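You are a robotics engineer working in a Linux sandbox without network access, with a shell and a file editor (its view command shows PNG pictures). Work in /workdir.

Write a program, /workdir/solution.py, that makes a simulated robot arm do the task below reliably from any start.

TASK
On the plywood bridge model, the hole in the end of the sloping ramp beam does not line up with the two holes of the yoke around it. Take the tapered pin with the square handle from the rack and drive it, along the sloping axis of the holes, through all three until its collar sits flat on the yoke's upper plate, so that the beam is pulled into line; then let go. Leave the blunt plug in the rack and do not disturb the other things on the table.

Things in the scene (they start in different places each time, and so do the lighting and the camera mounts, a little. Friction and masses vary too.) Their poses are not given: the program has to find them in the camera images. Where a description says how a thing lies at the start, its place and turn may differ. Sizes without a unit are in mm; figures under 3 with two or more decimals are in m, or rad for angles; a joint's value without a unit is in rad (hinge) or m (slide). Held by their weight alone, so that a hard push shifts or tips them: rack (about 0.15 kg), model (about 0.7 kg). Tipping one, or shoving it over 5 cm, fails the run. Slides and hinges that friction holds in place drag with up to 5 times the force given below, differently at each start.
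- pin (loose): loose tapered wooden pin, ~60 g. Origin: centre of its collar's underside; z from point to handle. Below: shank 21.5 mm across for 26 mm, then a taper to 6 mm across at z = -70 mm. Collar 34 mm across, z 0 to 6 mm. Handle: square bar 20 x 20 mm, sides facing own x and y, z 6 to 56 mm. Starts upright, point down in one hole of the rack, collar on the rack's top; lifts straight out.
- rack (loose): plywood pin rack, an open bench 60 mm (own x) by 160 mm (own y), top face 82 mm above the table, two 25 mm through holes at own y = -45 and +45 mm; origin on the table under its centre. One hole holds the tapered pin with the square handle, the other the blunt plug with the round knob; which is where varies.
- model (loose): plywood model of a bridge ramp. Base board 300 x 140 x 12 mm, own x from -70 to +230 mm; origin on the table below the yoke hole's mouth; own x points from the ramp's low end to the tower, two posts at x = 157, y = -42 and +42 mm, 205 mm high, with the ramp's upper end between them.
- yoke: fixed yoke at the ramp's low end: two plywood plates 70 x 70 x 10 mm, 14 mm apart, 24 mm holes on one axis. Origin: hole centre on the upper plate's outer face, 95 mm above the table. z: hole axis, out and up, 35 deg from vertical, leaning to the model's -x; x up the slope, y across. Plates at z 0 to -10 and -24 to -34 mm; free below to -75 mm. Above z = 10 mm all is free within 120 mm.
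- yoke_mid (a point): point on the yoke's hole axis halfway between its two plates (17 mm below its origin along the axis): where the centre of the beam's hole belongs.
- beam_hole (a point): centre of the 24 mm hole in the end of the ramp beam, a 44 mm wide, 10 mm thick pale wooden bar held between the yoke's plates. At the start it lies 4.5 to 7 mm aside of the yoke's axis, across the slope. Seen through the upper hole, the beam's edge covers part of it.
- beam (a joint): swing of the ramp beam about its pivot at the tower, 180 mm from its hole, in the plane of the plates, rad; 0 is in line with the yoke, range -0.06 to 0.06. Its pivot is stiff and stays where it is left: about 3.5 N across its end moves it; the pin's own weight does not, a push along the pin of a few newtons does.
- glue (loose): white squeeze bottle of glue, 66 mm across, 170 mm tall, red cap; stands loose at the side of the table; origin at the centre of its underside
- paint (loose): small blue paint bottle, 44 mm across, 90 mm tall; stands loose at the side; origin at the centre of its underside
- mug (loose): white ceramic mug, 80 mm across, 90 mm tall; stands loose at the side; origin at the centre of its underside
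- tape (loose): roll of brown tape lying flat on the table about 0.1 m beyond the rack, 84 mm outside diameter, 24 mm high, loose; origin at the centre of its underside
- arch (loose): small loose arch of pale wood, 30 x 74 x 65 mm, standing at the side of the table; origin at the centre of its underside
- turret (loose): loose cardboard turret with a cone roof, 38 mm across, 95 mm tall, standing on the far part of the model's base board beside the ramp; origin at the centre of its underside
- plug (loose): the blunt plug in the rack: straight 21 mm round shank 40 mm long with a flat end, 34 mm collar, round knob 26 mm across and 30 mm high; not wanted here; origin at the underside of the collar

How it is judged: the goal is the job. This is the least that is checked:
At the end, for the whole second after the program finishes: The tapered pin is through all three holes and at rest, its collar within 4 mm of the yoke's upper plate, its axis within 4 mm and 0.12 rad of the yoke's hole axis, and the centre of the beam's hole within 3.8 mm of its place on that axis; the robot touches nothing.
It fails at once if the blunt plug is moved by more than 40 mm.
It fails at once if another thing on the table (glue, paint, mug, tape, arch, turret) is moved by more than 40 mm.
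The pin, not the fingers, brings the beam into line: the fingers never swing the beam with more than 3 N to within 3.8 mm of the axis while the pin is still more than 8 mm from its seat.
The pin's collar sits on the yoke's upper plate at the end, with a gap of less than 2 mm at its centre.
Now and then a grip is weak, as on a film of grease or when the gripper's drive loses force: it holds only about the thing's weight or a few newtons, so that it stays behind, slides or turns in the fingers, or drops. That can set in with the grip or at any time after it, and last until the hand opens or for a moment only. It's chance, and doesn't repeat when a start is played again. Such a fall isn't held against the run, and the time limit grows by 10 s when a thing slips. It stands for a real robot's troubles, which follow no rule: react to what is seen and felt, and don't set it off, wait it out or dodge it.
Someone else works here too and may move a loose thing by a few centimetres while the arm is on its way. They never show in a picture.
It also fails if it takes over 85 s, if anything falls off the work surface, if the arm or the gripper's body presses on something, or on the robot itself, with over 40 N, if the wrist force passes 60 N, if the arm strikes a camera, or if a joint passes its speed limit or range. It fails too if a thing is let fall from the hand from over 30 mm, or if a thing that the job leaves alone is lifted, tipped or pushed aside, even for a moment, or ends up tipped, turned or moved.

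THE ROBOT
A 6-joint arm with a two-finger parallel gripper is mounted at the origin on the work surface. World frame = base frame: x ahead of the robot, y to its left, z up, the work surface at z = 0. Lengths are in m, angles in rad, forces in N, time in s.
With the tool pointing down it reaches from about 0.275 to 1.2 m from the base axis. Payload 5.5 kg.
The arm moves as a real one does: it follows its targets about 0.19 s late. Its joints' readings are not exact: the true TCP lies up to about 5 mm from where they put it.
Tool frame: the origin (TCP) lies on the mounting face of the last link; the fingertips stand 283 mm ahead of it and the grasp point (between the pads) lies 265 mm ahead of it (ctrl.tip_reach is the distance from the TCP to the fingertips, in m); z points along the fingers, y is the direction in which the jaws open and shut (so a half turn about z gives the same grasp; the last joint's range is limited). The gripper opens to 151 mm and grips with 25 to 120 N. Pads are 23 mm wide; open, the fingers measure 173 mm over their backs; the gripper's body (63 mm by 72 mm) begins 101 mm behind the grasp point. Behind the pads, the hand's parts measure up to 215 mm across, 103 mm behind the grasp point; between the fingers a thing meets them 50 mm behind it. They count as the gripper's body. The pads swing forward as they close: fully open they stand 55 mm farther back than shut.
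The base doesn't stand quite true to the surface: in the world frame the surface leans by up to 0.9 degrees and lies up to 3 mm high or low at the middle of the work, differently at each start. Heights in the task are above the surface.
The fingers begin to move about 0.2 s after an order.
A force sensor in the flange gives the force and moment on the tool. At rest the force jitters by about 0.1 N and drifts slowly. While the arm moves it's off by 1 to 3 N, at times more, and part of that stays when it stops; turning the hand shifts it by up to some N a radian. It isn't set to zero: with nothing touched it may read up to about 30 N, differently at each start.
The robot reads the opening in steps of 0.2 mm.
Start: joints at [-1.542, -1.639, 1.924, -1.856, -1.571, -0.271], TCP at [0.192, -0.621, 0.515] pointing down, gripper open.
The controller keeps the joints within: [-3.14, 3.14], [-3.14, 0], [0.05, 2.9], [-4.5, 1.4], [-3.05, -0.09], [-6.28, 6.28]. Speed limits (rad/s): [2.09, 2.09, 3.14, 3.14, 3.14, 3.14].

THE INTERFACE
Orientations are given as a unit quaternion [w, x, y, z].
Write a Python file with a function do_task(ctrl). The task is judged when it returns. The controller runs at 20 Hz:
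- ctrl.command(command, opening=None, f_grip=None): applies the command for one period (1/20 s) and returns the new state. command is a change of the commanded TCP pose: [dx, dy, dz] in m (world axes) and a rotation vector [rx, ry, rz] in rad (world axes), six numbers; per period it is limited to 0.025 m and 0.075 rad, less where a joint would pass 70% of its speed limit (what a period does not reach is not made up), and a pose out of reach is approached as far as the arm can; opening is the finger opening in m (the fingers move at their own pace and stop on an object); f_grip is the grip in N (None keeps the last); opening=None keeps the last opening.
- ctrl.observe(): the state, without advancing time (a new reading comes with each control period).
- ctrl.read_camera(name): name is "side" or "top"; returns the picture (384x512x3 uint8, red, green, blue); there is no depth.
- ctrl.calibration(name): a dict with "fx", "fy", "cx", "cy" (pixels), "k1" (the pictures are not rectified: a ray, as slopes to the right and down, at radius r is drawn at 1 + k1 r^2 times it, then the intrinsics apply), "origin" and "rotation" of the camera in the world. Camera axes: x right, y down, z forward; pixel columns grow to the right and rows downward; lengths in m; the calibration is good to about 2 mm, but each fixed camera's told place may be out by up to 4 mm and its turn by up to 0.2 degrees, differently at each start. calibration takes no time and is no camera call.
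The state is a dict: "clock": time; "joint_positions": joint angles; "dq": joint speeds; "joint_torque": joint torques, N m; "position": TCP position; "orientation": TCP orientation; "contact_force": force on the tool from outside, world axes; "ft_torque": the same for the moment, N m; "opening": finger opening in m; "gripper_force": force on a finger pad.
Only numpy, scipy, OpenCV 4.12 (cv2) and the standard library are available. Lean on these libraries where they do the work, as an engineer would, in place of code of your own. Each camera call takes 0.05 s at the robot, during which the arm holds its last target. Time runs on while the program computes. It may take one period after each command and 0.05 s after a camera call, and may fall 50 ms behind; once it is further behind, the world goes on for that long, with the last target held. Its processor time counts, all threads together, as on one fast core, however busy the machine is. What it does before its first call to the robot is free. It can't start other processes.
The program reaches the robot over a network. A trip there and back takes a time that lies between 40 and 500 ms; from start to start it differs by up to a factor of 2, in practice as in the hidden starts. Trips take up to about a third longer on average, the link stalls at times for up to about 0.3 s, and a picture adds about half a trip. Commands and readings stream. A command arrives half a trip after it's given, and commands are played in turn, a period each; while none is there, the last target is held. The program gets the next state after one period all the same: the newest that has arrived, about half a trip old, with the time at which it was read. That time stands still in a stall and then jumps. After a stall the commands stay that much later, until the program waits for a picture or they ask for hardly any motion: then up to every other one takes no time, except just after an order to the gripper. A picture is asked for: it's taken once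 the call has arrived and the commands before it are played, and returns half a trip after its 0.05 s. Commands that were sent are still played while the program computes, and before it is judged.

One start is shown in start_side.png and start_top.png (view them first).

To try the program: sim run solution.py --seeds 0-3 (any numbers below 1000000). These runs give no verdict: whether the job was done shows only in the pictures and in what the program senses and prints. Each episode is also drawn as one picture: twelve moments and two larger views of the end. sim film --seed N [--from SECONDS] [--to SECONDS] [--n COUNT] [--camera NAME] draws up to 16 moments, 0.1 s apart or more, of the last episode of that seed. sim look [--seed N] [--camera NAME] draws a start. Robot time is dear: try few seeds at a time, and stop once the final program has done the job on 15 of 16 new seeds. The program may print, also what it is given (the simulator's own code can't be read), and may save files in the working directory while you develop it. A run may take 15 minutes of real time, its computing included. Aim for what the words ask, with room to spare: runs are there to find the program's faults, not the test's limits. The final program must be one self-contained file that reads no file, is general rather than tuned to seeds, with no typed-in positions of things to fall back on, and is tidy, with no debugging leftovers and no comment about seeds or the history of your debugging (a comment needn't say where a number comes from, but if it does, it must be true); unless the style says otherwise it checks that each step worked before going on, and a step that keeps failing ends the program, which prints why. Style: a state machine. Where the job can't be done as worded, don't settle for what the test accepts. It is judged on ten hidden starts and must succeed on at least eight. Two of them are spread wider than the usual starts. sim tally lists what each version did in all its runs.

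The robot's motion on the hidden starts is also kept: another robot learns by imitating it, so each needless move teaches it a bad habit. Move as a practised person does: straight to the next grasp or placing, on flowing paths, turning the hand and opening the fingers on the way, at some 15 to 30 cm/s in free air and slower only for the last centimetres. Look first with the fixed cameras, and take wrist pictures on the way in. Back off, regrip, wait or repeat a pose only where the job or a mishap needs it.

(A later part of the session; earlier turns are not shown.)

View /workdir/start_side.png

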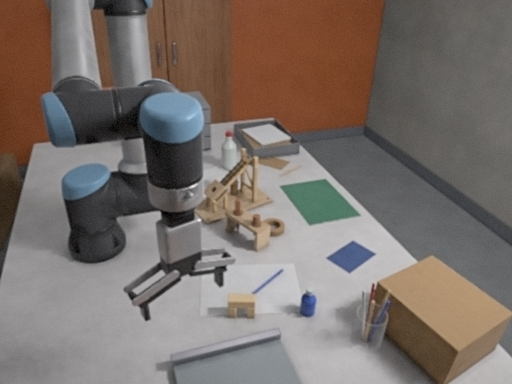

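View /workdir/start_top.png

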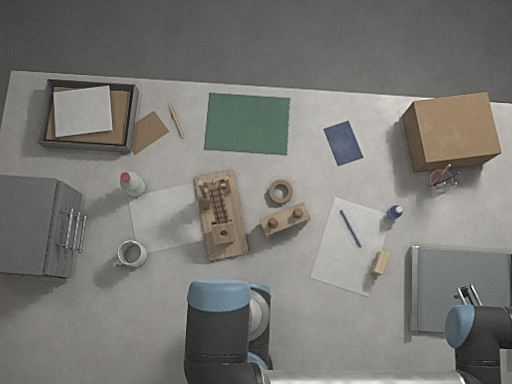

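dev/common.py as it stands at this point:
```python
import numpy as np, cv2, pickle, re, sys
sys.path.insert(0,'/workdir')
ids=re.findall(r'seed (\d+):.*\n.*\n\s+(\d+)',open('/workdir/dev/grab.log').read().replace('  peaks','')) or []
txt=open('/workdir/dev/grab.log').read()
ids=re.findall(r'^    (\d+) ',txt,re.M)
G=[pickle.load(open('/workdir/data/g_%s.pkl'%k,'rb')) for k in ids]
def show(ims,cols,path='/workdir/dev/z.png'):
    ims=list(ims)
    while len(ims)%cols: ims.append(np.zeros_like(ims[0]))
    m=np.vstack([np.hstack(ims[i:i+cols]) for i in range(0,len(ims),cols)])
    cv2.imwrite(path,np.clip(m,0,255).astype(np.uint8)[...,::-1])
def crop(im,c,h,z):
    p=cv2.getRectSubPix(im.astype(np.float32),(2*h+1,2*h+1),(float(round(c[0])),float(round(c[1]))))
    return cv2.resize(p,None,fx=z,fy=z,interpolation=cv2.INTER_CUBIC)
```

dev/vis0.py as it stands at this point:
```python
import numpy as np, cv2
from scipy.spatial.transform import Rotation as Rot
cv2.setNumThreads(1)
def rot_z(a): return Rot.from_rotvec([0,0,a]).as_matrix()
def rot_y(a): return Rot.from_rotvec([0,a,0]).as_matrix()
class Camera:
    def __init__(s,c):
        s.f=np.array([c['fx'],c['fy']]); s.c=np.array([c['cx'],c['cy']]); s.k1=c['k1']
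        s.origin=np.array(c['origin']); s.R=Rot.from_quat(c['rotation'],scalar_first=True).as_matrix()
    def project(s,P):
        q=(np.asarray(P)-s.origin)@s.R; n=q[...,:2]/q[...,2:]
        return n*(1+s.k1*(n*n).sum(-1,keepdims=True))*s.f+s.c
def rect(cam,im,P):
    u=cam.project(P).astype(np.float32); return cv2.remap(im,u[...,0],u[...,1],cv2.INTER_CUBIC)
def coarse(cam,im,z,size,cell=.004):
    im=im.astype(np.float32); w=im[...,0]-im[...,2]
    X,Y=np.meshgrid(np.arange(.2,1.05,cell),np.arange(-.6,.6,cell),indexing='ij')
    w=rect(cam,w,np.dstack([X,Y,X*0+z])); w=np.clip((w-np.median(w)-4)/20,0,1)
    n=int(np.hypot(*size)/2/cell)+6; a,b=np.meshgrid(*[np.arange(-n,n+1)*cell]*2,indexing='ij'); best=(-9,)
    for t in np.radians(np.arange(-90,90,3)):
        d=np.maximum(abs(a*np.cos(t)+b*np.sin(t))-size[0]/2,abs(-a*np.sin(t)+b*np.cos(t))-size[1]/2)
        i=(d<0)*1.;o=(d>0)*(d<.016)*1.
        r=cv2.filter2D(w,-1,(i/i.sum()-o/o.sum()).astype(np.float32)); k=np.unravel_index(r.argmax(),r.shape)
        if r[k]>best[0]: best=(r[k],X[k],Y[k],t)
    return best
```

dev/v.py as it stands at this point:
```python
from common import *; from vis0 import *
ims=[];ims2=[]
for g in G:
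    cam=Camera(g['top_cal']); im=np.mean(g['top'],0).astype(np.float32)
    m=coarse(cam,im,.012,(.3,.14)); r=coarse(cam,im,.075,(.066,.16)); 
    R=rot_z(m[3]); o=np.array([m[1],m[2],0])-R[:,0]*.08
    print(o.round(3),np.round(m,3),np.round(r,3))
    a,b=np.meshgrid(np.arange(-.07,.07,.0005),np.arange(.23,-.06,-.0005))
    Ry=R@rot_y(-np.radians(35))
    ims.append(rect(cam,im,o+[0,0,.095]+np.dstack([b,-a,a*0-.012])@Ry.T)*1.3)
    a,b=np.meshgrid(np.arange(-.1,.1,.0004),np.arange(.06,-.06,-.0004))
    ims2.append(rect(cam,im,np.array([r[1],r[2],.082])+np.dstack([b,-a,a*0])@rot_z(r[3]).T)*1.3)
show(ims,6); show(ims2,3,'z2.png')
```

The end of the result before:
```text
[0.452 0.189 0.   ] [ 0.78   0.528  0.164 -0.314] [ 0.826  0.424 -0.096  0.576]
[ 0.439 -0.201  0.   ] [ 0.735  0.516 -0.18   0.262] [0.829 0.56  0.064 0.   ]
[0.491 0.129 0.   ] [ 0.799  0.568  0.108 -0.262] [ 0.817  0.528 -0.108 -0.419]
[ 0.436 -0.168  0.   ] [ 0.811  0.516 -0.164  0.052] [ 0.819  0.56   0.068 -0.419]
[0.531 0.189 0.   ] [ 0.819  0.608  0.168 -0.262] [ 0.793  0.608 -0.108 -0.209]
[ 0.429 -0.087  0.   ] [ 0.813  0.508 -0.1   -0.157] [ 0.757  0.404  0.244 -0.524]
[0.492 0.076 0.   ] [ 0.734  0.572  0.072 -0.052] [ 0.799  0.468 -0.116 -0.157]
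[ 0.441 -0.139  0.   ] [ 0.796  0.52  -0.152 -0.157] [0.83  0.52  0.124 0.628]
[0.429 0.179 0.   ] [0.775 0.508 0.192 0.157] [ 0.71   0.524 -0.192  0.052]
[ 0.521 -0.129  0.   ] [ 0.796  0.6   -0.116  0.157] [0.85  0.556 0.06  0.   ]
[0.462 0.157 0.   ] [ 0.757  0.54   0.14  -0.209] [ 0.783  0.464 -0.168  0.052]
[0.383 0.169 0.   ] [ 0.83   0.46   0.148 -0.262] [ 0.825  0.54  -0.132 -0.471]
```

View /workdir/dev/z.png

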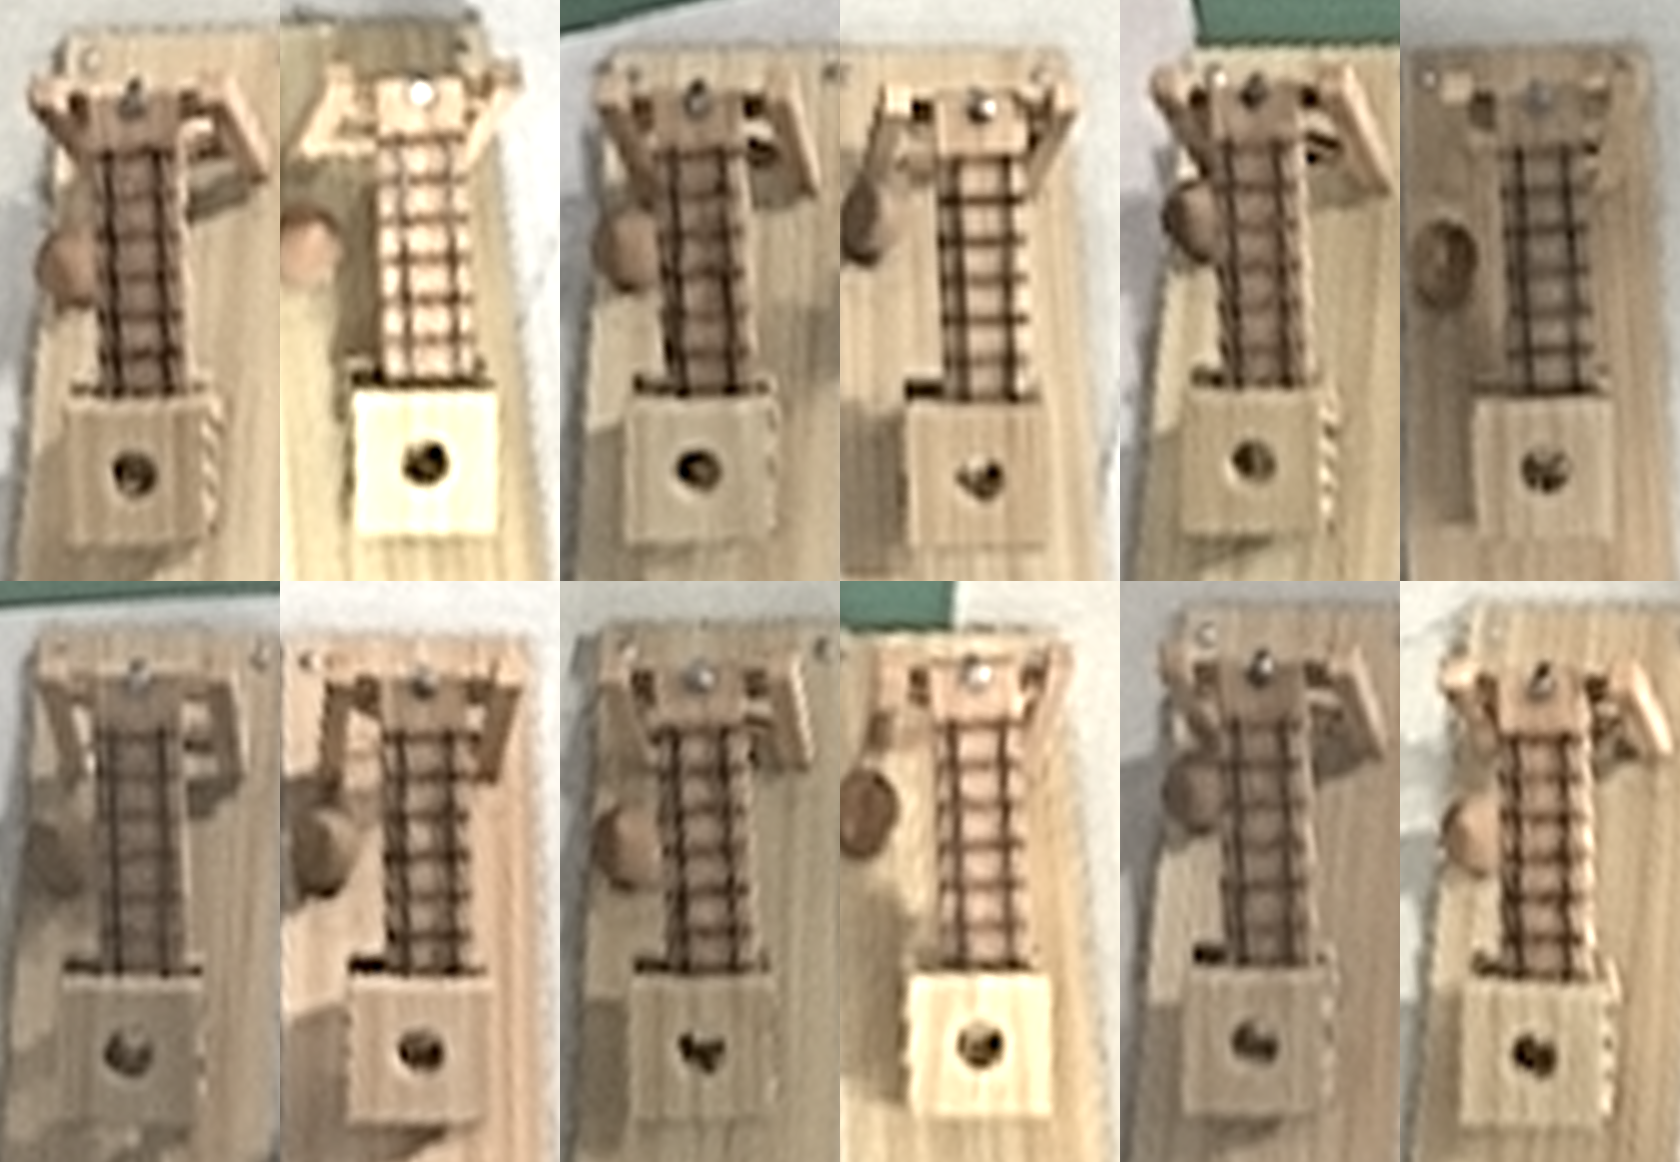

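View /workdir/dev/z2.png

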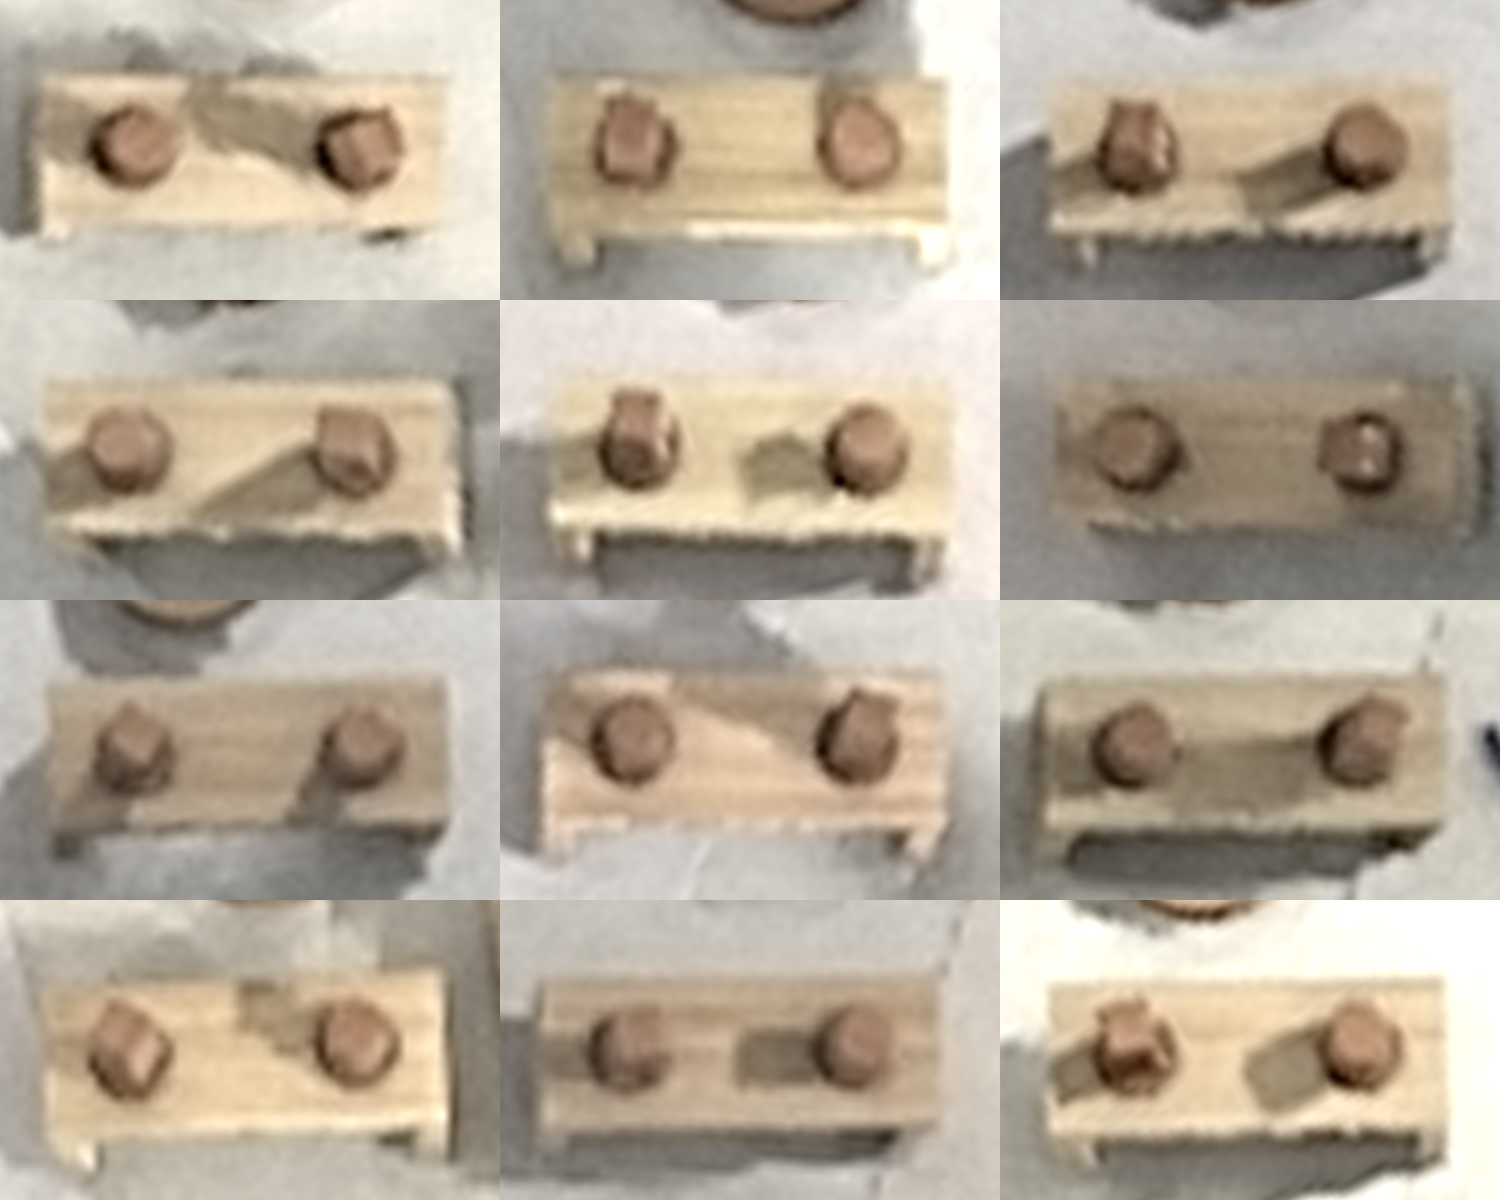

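```bash
cd /workdir/dev; cat > vis1.py <<'E'
import numpy as np, cv2
from scipy.spatial.transform import Rotation as Rot
cv2.setNumThreads(1)
MM=1e-3
SLOPE=np.radians(35)
def turn(v): return cv2.Rodrigues(np.asarray(v,float))[0]
def pose(t=(0,0,0),r=(0,0,0)):
    T=np.eye(4); T[:3,:3]=turn(r); T[:3,3]=t; return T
def apply(T,P): return np.asarray(P)@T[:3,:3].T+T[:3,3]
YOKE=pose((0,0,.095),(0,-SLOPE,0))

class Shape:
    def __init__(s):
        s.points=np.zeros((0,3)); s.faces=[]; s.normal=[]; s.centre=[]; s.middle=[]; s.material=[]; s.layer=[]
    def solid(s,lower,upper,material,layer,frame=None):
        P=np.vstack([lower,upper])*MM
        if frame is not None: P=apply(frame,P)
        n=len(lower); base=len(s.points); i=np.arange(n)
        faces=[i,i+n]+[np.array([k,(k+1)%n,(k+1)%n+n,k+n]) for k in i]
        if np.allclose(lower,upper): faces=[i]
        for f in faces:
            c=P[f].mean(0); nn=np.cross(P[f[1]]-P[f[0]],P[f[2]]-P[f[1]]); nn/=np.linalg.norm(nn)
            if nn@(c-P.mean(0))<-1e-9: nn=-nn
            s.faces.append(f+base); s.normal.append(nn); s.centre.append(c); s.middle.append(P.mean(0)); s.material.append(material); s.layer.append(layer)
        s.points=np.vstack([s.points,P]); return s
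    def box(s,x,y,z,material,layer,frame=None):
        ring=lambda h:[(x[0],y[0],h),(x[1],y[0],h),(x[1],y[1],h),(x[0],y[1],h)]
        return s.solid(ring(z[0]),ring(z[1]),material,layer,frame)
    def cone(s,d,z,material,layer,at=(0,0),frame=None,n=12):
        a=np.arange(n)*2*np.pi/n
        ring=lambda d,h:np.c_[at[0]+d/2*1.023*np.cos(a),at[1]+d/2*1.023*np.sin(a),np.full(n,h)]
        return s.solid(ring(d[0],z[0]),ring(d[1],z[1]),material,layer,frame)
WOOD,PEG,DARK,HOLE,PLATE,BEAMW,RACKW=range(7)
def model_shape(p={}):
    m=Shape().box((-70,230),(-70,70),(0,12),WOOD,0)
    pw=p.get('pw',7); ly=p.get('ly',28); lw=p.get('lw',5); l1=p.get('l1',-4); l2=p.get('l2',42)
    for s in(-1,1):
        m.box((157-pw,157+pw),(42*s-pw,42*s+pw),(12,205),BEAMW,3 if s>0 else 9)
        m.box((l1-lw,l1+lw),(ly*s-lw,ly*s+lw),(12,53),BEAMW,1)
        m.box((l2-lw,l2+lw),(ly*s-lw,ly*s+lw),(12,85),BEAMW,1)
    m.box((-35,35),(-35,35),(-34,-24),PLATE,2,YOKE)
    m.box((-35,35),(-35,35),(-10,0),PLATE,7,YOKE)
    m.cone((24,24),(0,0),HOLE,8,frame=YOKE)
    return m
def beam_shape(p={}):
    b=Shape().box((-200,p.get('be',12)),(-22,22),(-22,-12),BEAMW,4)
    ry=p.get('ry',13); t0=p.get('t0',-129); dt=p.get('dt',21); rz=p.get('rz',-10.5)
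    for k in range(6):
        x=t0+dt*k; b.box((x-2,x+2),(-20,20),(-11.5,-11.5),DARK,5)
    for s in(-1,1): b.box((-150,p.get('re',-20)),(s*ry-1.5,s*ry+1.5),(rz,rz),DARK,6)
    return b
def rack_shape(p={}):
    t=p.get('t',10); l=p.get('l',10)
    r=Shape().box((-30,30),(-80,80),(82-t,82),RACKW,1)
    for y in((-80,-80+l),(80-l,80)): r.box((-30,30),y,(0,82-t),RACKW,0)
    return r
MODEL=model_shape(); BEAM=beam_shape(); RACK=rack_shape()
PIN_HEAD=Shape().cone((34,34),(0,6),PEG,2).box((-10,10),(-10,10),(6,56),PEG,3)
PIN_POINT=Shape().cone((21.5,21.5),(-26,0),PEG,.5).cone((6,21.5),(-70,-26),PEG,.4)
PLUG=Shape().cone((34,34),(0,6),PEG,2).cone((26,26),(6,36),PEG,3)

SS=4
class View:
    def __init__(s,name,image,c):
        s.name=name
        s.f=np.array([c['fx'],c['fy']]); s.c=np.array([c['cx'],c['cy']]); s.k1=c['k1']
        s.origin=np.array(c['origin']); s.R=Rot.from_quat(c['rotation'],scalar_first=True).as_matrix()
        s.rgb=image.astype(np.float32)
        s.ycc=s.rgb@np.float32([[.299,.587,.114],[1,0,-1],[1,-2,1]]).T
        s.free=np.ones(image.shape[:2],np.float32)
        s.psf=PSF[name]
    def project(s,P):
        q=(np.asarray(P)-s.origin)@s.R; n=q[...,:2]/q[...,2:]
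        return n*(1+s.k1*(n*n).sum(-1,keepdims=True))*s.f+s.c
    def blur(s,a,chroma):
        if chroma: return cv2.GaussianBlur(a,(9,9),s.psf[2])
        b=cv2.GaussianBlur(a,(5,5),s.psf[0])
        return b+s.psf[1]*(b-cv2.GaussianBlur(b,(7,7),1.2)) if s.psf[1] else b
PSF={'top':[.5,.6,1.5],'side':[.7,0,1.6]}
NOISE=np.float32([7,2.5,2.])
class Patch:
    """part of one view that is compared with a drawing of the scene"""
    def __init__(s,view,scene,shift,focus=None,margin=7):
        s.view=view
        u=view.project(np.vstack([apply(T,sh.points) for sh,T,_ in scene]) if focus is None else focus)+shift
        s.lo=np.clip(np.floor(u.min(0)).astype(int)-margin,0,(500,372)); hi=np.clip(np.ceil(u.max(0)).astype(int)+margin+1,s.lo+12,(512,384))
        w=np.s_[s.lo[1]:hi[1],s.lo[0]:hi[0]]
        s.image=view.ycc[w]; s.free=view.free[w]; s.h,s.w=s.free.shape
        s.arrange(scene)
    def arrange(s,scene):
        o=s.view.origin; faces=[]; keys=[]; N=[]; M=[]; base=0
        for sh,T,group in scene:
            n=np.array(sh.normal)@T[:3,:3].T
            seen=((o-apply(T,sh.centre))*n).sum(1)>0
            d=np.linalg.norm(o-apply(T,sh.middle),axis=1)
            for i in np.flatnonzero(seen):
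                faces.append(sh.faces[i]+base); keys.append((group,sh.layer[i],-d[i])); N.append(n[i]); M.append(sh.material[i])
            base+=len(sh.points)
        order=sorted(range(len(keys)),key=keys.__getitem__)
        s.faces=[faces[i] for i in order]; N=np.array(N)[order]; M=np.array(M)[order]
        K=(M[:,None]==M)*(100+np.exp((N@N.T-1)*1.5))+.1*np.eye(len(M))
        s.stiff=np.linalg.inv(K); s.material=M
    def labels(s,scene,shift):
        u=s.view.project(np.vstack([apply(T,sh.points) for sh,T,_ in scene]))+shift
        u=np.round(((u-s.lo+.5)*SS-.5)*16).astype(np.int32)
        L=np.zeros((s.h*SS,s.w*SS),np.uint8)
        for k,f in enumerate(s.faces,1): cv2.fillConvexPoly(L,u[f],k,cv2.LINE_8,4)
        return L
    def colour(s,L,guard,weight):
        n=len(s.faces)+1
        pix=(np.arange(s.h*SS)//SS*s.w)[:,None]+np.arange(s.w*SS)//SS
        cover=(np.bincount((pix*n+L).ravel(),minlength=s.h*s.w*n)/SS**2).astype(np.float32).reshape(s.h,s.w,n)
        s.cover=cover
        s.back=np.empty_like(s.image); s.paint=np.zeros((256,4),np.float32); s.paint[0,3]=1
        for c in range(3):
            if c<2: A=s.view.blur(cover,c>0).reshape(-1,n)
            clear=cv2.erode((cover[...,0]>.99).astype(np.float32),np.ones((2*(guard+2*(c>0))+1,)*2))*s.free
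            num=0;den=1e-12
            for sig,g in((1.3,1),(4,1e-2),(15,1e-4)):
                b=cv2.blur if 0 else None
                num=num+g*cv2.GaussianBlur(clear*s.image[...,c],(0,0),sig); den=den+g*cv2.GaussianBlur(clear,(0,0),sig)
            s.back[...,c]=num/den
            y=s.image[...,c].ravel()-A[:,0]*s.back[...,c].ravel(); rows=np.flatnonzero(A[:,0]<.99)
            B=A[rows,1:]; Bw=B*weight[...,c].ravel()[rows,None]
            s.paint[1:n,c]=np.linalg.solve(Bw.T@B+s.stiff*(.1,.5,1)[c],Bw.T@y[rows])
    def render(s,L):
        a=cv2.resize(cv2.LUT(cv2.merge([L]*4),s.paint[None]),(s.w,s.h),interpolation=cv2.INTER_AREA)
        y=s.view.blur(a,False); c=s.view.blur(a,True)
        return np.dstack([y[...,0]+y[...,3]*s.back[...,0],c[...,1:3]+c[...,3:]*s.back[...,1:]])
def fit(views,build,x,step,sigma=None,rounds=6,focus=None,ret=False):
    x=np.array(x,float); x0=x.copy(); step=np.array(step,float); sigma=step*20 if sigma is None else np.array(sigma)
    P=[Patch(v,*build(x,v),focus) for v in views]
    for p in P: p.weight=np.dstack([p.free]*3)
    for it in range(rounds+1):
        H=np.diag((step/sigma)**2); g=(x0-x)*step/sigma**2; cost=0
        scale=NOISE*(2 if it<2 and rounds else 1)
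        for p in P:
            L=p.labels(*build(x,p.view))
            if it%2==0: p.colour(L,1,p.weight)
            p.drawn=p.render(L); r=(p.image-p.drawn)/scale
            p.weight=p.free[...,None]/(1+r*r); cost+=(p.free[...,None]*np.log1p(r*r)).sum()
            if it==rounds: continue
            if it%2==0:
                p.J=np.array([(p.render(p.labels(*build(x+d,p.view)))-p.render(p.labels(*build(x-d,p.view))))/2 for d in np.diag(step)])
            J=(p.J/scale).reshape(len(x),-1); Jw=J*p.weight.ravel()*.1
            H=H+Jw@J.T; g=g+Jw@r.ravel()
        if it<rounds: x=x+step*np.clip(1.3*np.linalg.solve(H,g),-3,3)
    return x,cost,P,step*np.sqrt(np.diag(np.linalg.inv(H)))
def flat(x): return pose((x[0],x[1],0),(0,0,x[2]))
def model_scene(T,swing,g=0): return [(MODEL,T,g),(BEAM,T@YOKE@pose((.18,0,0),(0,0,swing)),g)]
def rack_scene(T,side,yaw,g=0):
    pin=T@pose((0,side*.045,.082),(0,0,yaw))
    return [(RACK,T,g),(PIN_HEAD,pin,g),(PIN_POINT,pin,g),(PLUG,T@pose((0,-side*.045,.082)),g)]
def torgb(y): return y@np.linalg.inv(np.float32([[.299,.587,.114],[1,0,-1],[1,-2,1]])).T
def pic(p,z=4,size=(440,440)):
    out=[]
    for a in (torgb(p.image)*1.2*(.6+.4*p.free[...,None]),torgb(p.drawn)*1.2,128+(p.image-p.drawn)*[2,6,6]):
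        a=cv2.resize(a.astype(np.float32),None,fx=z,fy=z,interpolation=cv2.INTER_CUBIC)[:size[0],:size[1]]
        o=np.zeros(size+(3,)); o[:a.shape[0],:a.shape[1]]=a; out.append(o)
    return out
E
cat > v.py <<'E'
from common import *; import vis0,time; from vis1 import *
ims=[];R=[]
for i,g in enumerate(G):
    cam=vis0.Camera(g['top_cal']); im=g['top'][0]
    m=vis0.coarse(cam,im,.012,(.3,.14)); r=vis0.coarse(cam,im,.075,(.066,.16))
    top=View('top',im,g['top_cal']); side=View('side',g['side'][0],g['side_cal'])
    t=time.time()
    x,c,P,_=fit([top],lambda x,v:(model_scene(flat(x),x[3]),0),[m[1]-.08*np.cos(m[3]),m[2]-.08*np.sin(m[3]),m[3],0],[.001,.001,.008,.012])
    t=time.time()-t
    y,c2,Q,_=fit([side],lambda y,v:(model_scene(flat(x),x[3]),y),[0,0],[.4,.4],rounds=8)
    print(i,x.round(4),y.round(2),round(c),round(c2),round(t,2))
    R.append((x,y,r))
    if i in(2,4,7,9): ims+=pic(P[0],3,(340,320))+pic(Q[0],3,(340,320))
pickle.dump(R,open('R.pkl','wb'))
show(ims,6)
E
OMP_NUM_THREADS=1 python3 v.py
```

View /workdir/dev/z.png

```text
0 [ 0.4505  0.1887 -0.292   0.001 ] [-1.03 -0.04] 11712 9971 0.08
1 [ 0.4396 -0.2006  0.2704  0.0221] [1.21 0.72] 17824 26899 0.08
2 [ 0.4899  0.1282 -0.2432  0.013 ] [-1.13 -0.27] 11777 11531 0.06
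3 [ 0.4325 -0.1676  0.0552  0.0134] [-0.1   1.09] 11670 19713 0.1
4 [ 0.5317  0.1885 -0.2501 -0.0025] [-0.35 -0.51] 11568 8278 0.12
5 [ 0.4284 -0.0887 -0.1374  0.0253] [0.1  0.19] 10921 13099 0.08
6 [ 0.4917  0.0792 -0.0677  0.0085] [ 0.23 -1.12] 10621 12451 0.1
7 [ 0.4406 -0.139  -0.16    0.019 ] [-1.29  0.2 ] 13834 16271 0.07
8 [0.429  0.1773 0.1752 0.0015] [-0.16  1.  ] 9192 10022 0.06
9 [ 0.522  -0.128   0.1633  0.016 ] [-1.47  0.78] 14712 13214 0.06
10 [ 0.4629  0.1564 -0.2085  0.0061] [-0.51 -0.46] 8845 7399 0.07
11 [ 0.3814  0.1694 -0.2694 -0.0024] [ 0.8  -0.14] 13197 11656 0.09
```

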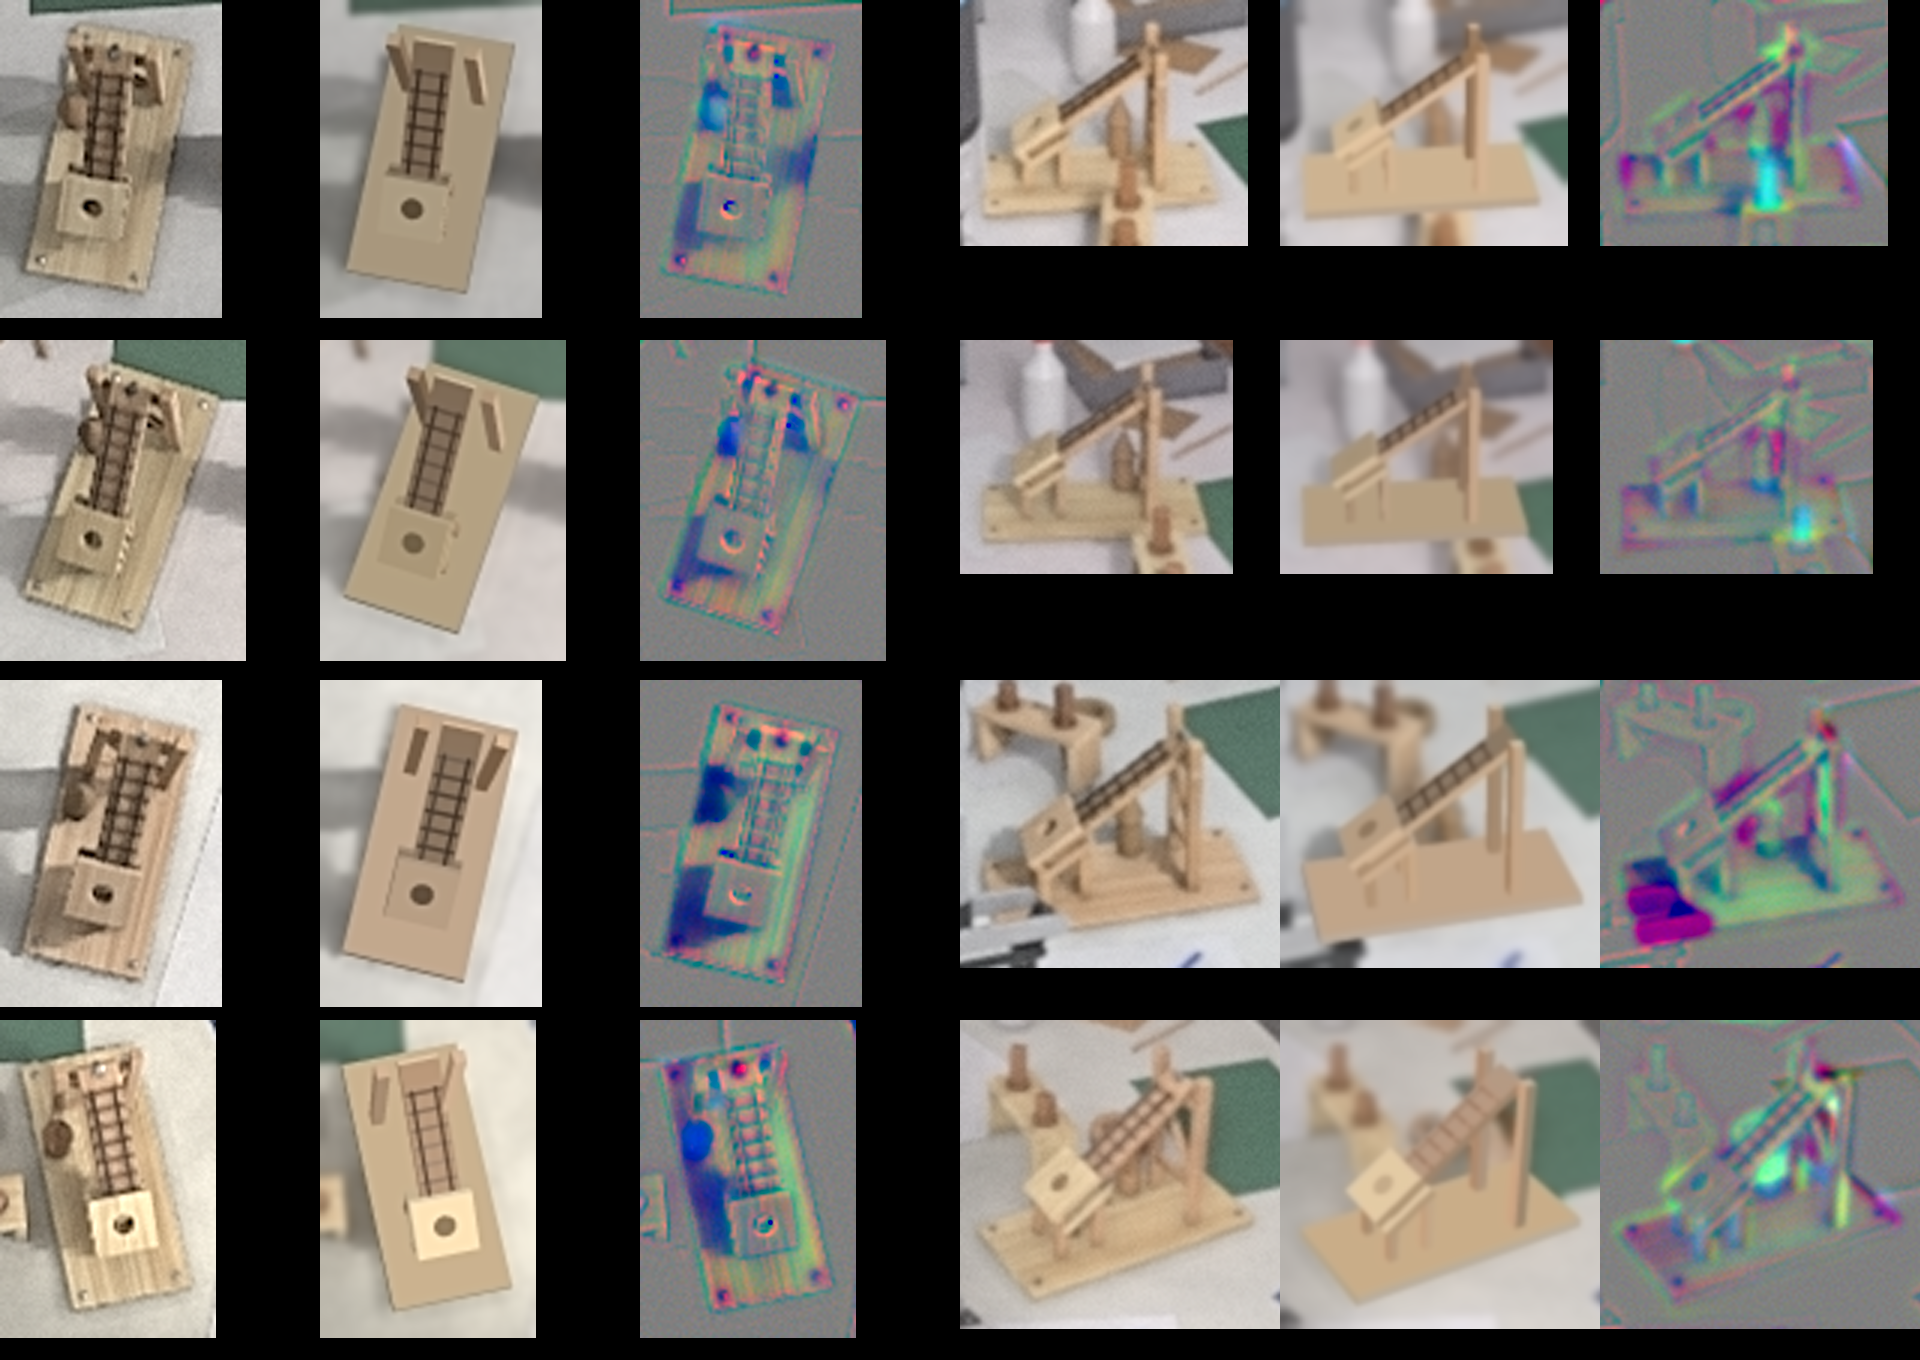

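```bash
cd /workdir/dev; cat > v.py <<'E'
from common import *; import vis0,time; from vis1 import *
R=pickle.load(open('R.pkl','rb')); ims=[]
for g,(x,y,r) in zip(G,R):
    cam=vis0.Camera(g['top_cal']); im=np.mean(g['top'],0).astype(np.float32)
    a,b=np.meshgrid(np.arange(-.06,.06,.0004),np.arange(.21,-.045,-.0004))
    P=apply(flat(x)@YOKE,np.dstack([b,-a,np.where(b>.038,-.012,0)]))
    o=vis0.rect(cam,im,P); o=o*150/o.mean()
    for yy in(-.013,0,.013): o[::6,int(round((yy+.06)/.0004))]=(0,255,255)
    ims.append(o)
show(ims,6)
E
OMP_NUM_THREADS=1 python3 v.py
```

View /workdir/dev/z.png

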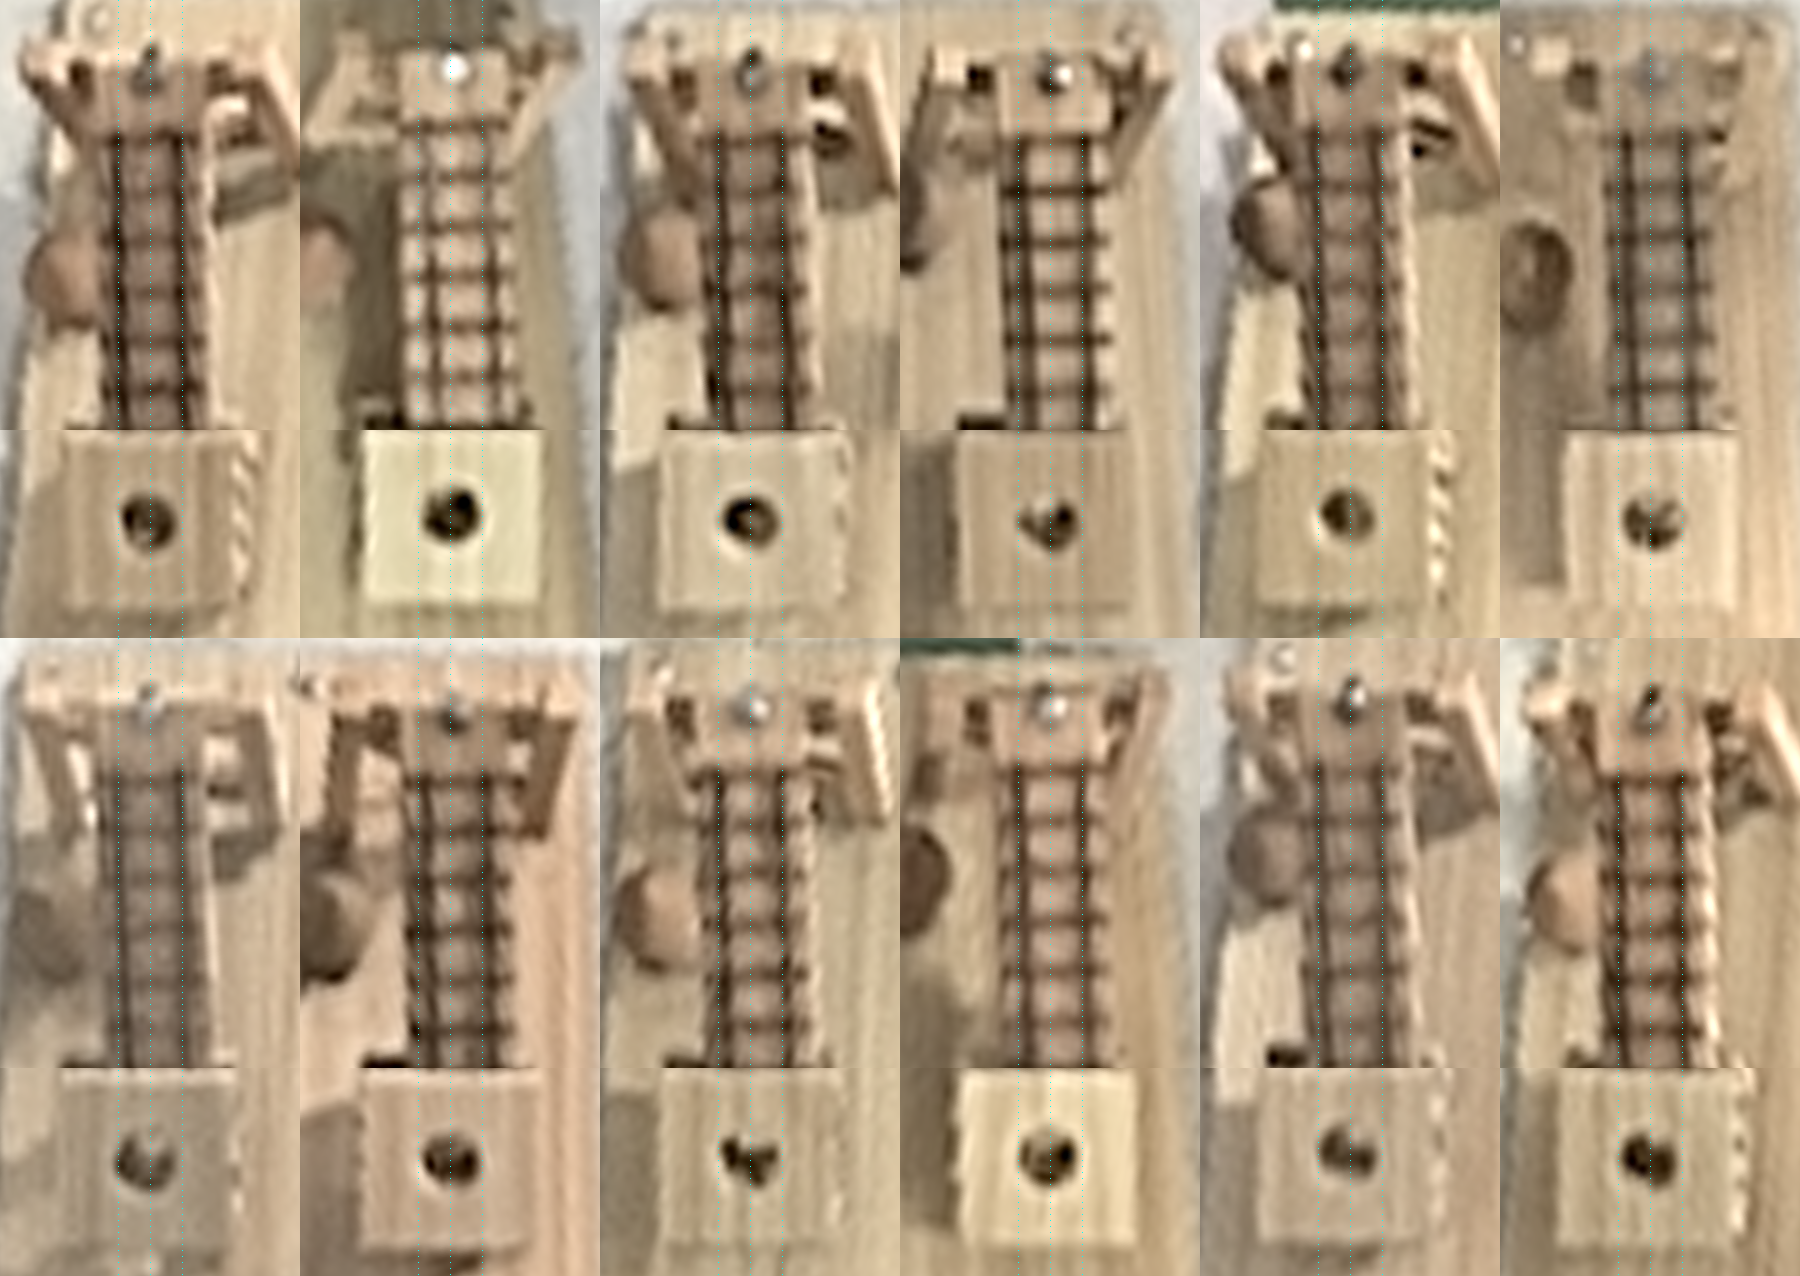

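```bash
cd /workdir/dev; cat >> vis1.py <<'E'
DH=[(.1807,0,np.pi/2),(0,-.6127,0),(0,-.57155,0),(.17415,0,np.pi/2),(.11985,0,-np.pi/2),(.11655,0,0)]
def links(q):
    T=pose(r=(0,0,np.pi)); out=[]
    for a,(d,l,al) in zip(q,DH):
        T=T@pose((0,0,d),(0,0,a))@pose((l,0,0),(al,0,0)); out.append(T)
    return out
def mask_arm(v,st):
    F=links(st['joint_positions']); o=[f[:3,3] for f in F]; z=F[1][:3,2]; T=F[5]
    caps=[(o[0]*0,o[0],.1),(o[0],o[0]+.176*z,.1),(o[0]+.176*z,o[1]+.176*z,.085),(o[1]+.176*z,o[1]+.04*z,.085),(o[1]+.04*z,o[2]+.04*z,.065),(o[2],o[3],.062),(o[3],o[4],.058),(o[4]-T[:3,2]*.02,apply(T,(0,0,.14)),.056)]
    w=st['opening']/2
    for s in(-1,1): caps+=[(apply(T,(0,s*.02,.16)),apply(T,(0,s*(w+.02),.25-w*.8)),.028),(apply(T,(0,s*(w+.02),.25-w*.8)),apply(T,(0,s*(w+.005),.275-w*.7)),.018)]
    for a,b,r in caps:
        for t in np.linspace(0,1,int(np.linalg.norm(a-b)/r*2)+2):
            p=a+t*(b-a); d=(p-v.origin)@v.R[:,2]
            cv2.circle(v.free,tuple(int(k) for k in v.project(p).round()),int(r*v.f[0]/d+1.5),0,-1)
E
cat > v.py <<'E'
from common import *; import vis0,vis1,time; from vis1 import *
from multiprocessing import Pool
R=pickle.load(open('R.pkl','rb'))
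print(links(G[0]['s']['joint_positions'])[5].round(4), Rot.from_quat(G[0]['s']['orientation'],scalar_first=True).as_matrix())
def one(a):
    i,p,x0,rounds=a; g=G[i]
    vis1.MODEL=model_shape(p); vis1.BEAM=beam_shape(p); PSF['top']=[p['ts'],p['ta'],p['tc']]; PSF['side']=[p['ss'],p['sa'],p['sc']]
    V=[View(n,g[n][0],g[n+'_cal']) for n in('top','side')]
    for v in V: mask_arm(v,g['s'])
    b=lambda x,v:(model_scene(pose((x[0],x[1],0),(x[4],x[5],0))@pose(r=(0,0,x[2])),x[3]),x[6:8]*(v.name=='side'))
    foc=apply(flat(R[i][0]),model_shape().points)
    x,c,P,s=fit(V,b,x0,[.001,.001,.008,.012,.008,.008,.3,.3],[.02,.02,.1,.1,.01,.01,3,3],rounds=rounds,focus=foc)
    return x,c,s
p=dict(pw=7,ly=28,lw=5,l1=-4,l2=42,be=12,ry=13,t0=-129,dt=21,rz=-10.5,re=-20,ts=.5,ta=.6,tc=1.5,ss=.7,sa=.01,sc=1.6)
st=dict(pw=1,ly=2,lw=1,l1=2,l2=2,be=3,ry=.5,t0=1,dt=.3,rz=1,ts=.07,ta=.2,tc=.15,ss=.07,sa=.2,sc=.15)
X=[np.r_[x[:3],.03,0,0,y] for x,y,r in R]
with Pool(4) as pool:
  for rep in range(4):
    o=pool.map(one,[(i,p,X[i],12) for i in range(12)]); X=[a[0] for a in o]
    C=lambda p:sum(a[1] for a in pool.map(one,[(i,p,X[i],2) for i in range(12)]))
    c=C(p)
    for k in st:
        for d in(1,-1):
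            ok=False
            while True:
                q=dict(p); q[k]+=d*st[k]; c2=C(q)
                if c2<c: c,p,ok=c2,q,True
                else: break
            if ok: break
    print(c,{k:round(v,2) for k,v in p.items()})
np.set_printoptions(suppress=True,linewidth=150)
print(np.array(X).round(4)); print(o[0][2])
pickle.dump((p,X),open('X.pkl','wb'))
E
time OMP_NUM_THREADS=1 OPENBLAS_NUM_THREADS=1 python3 v.py
```

```text
[[-0.9554 -0.2954 -0.      0.1921]
 [-0.2954  0.9554  0.     -0.6214]
 [-0.      0.     -1.      0.5144]
 [ 0.      0.      0.      1.    ]] [[ 2.95360640e-01 -9.55385834e-01 -5.25187765e-06]
 [-9.55385834e-01 -2.95360640e-01  3.58786379e-05]
 [-3.58291403e-05 -5.57956795e-06 -9.99999999e-01]]
238310.9 {'pw': 7, 'ly': 28, 'lw': 31, 'l1': -36, 'l2': 50, 'be': 6, 'ry': 12.0, 't0': -128, 'dt': 20.7, 'rz': -8.5, 're': -20, 'ts': 0.92, 'ta': -0.0, 'tc': 1.8, 'ss': 0.77, 'sa': 0.01, 'sc': 1.9}
235838.75 {'pw': 7, 'ly': 28, 'lw': 32, 'l1': -34, 'l2': 54, 'be': 9, 'ry': 12.5, 't0': -127, 'dt': 20.4, 'rz': -7.5, 're': -20, 'ts': 0.85, 'ta': -0.2, 'tc': 1.8, 'ss': 0.77, 'sa': 0.01, 'sc': 1.9}
235710.9 {'pw': 7, 'ly': 28, 'lw': 32, 'l1': -34, 'l2': 54, 'be': 9, 'ry': 12.5, 't0': -127, 'dt': 20.4, 'rz': -8.5, 're': -20, 'ts': 0.78, 'ta': -0.2, 'tc': 1.8, 'ss': 0.77, 'sa': 0.01, 'sc': 1.9}
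234784.23 {'pw': 7, 'ly': 26, 'lw': 34, 'l1': -32, 'l2': 54, 'be': 9, 'ry': 12.5, 't0': -127, 'dt': 20.4, 'rz': -7.5, 're': -20, 'ts': 0.78, 'ta': -0.2, 'tc': 1.8, 'ss': 0.77, 'sa': 0.21, 'sc': 1.9}
[[ 0.4498  0.189  -0.2963  0.0152 -0.0076  0.0065 -1.2015 -0.4452]
 [ 0.4417 -0.2003  0.2701  0.0339 -0.0039  0.0164  2.4769  1.9926]
 [ 0.4895  0.1275 -0.2451  0.0245 -0.0146  0.002  -1.637  -0.83  ]
 [ 0.4335 -0.1663  0.0502  0.0118 -0.0006 -0.0097 -0.0955  1.9898]
 [ 0.532   0.1871 -0.2574  0.0169 -0.0267  0.0155 -0.5365 -1.0863]
 [ 0.4283 -0.0884 -0.1336  0.0297  0.0077  0.0047 -0.1113  0.1882]
 [ 0.4915  0.0809 -0.0913  0.0364 -0.022  -0.0061  0.598  -1.1022]
 [ 0.4408 -0.1381 -0.1689  0.0268 -0.0058 -0.0045 -1.6342  0.3571]
 [ 0.4288  0.1766  0.1706  0.0278 -0.0233  0.0077 -0.1907  1.11  ]
 [ 0.5229 -0.1273  0.1639  0.0263 -0.0067  0.0103 -3.0858  0.126 ]
 [ 0.4632  0.155  -0.2142  0.0224 -0.0235  0.021  -1.1368 -2.2683]
 [ 0.3802  0.1676 -0.2778  0.0142 -0.0304  0.0047  1.4524 -0.4856]]
[0.02 0.02 0.1  0.1  0.01 0.01 3.   3.  ]

real	1m23.597s
user	4m37.069s
sys	0m19.442s
```

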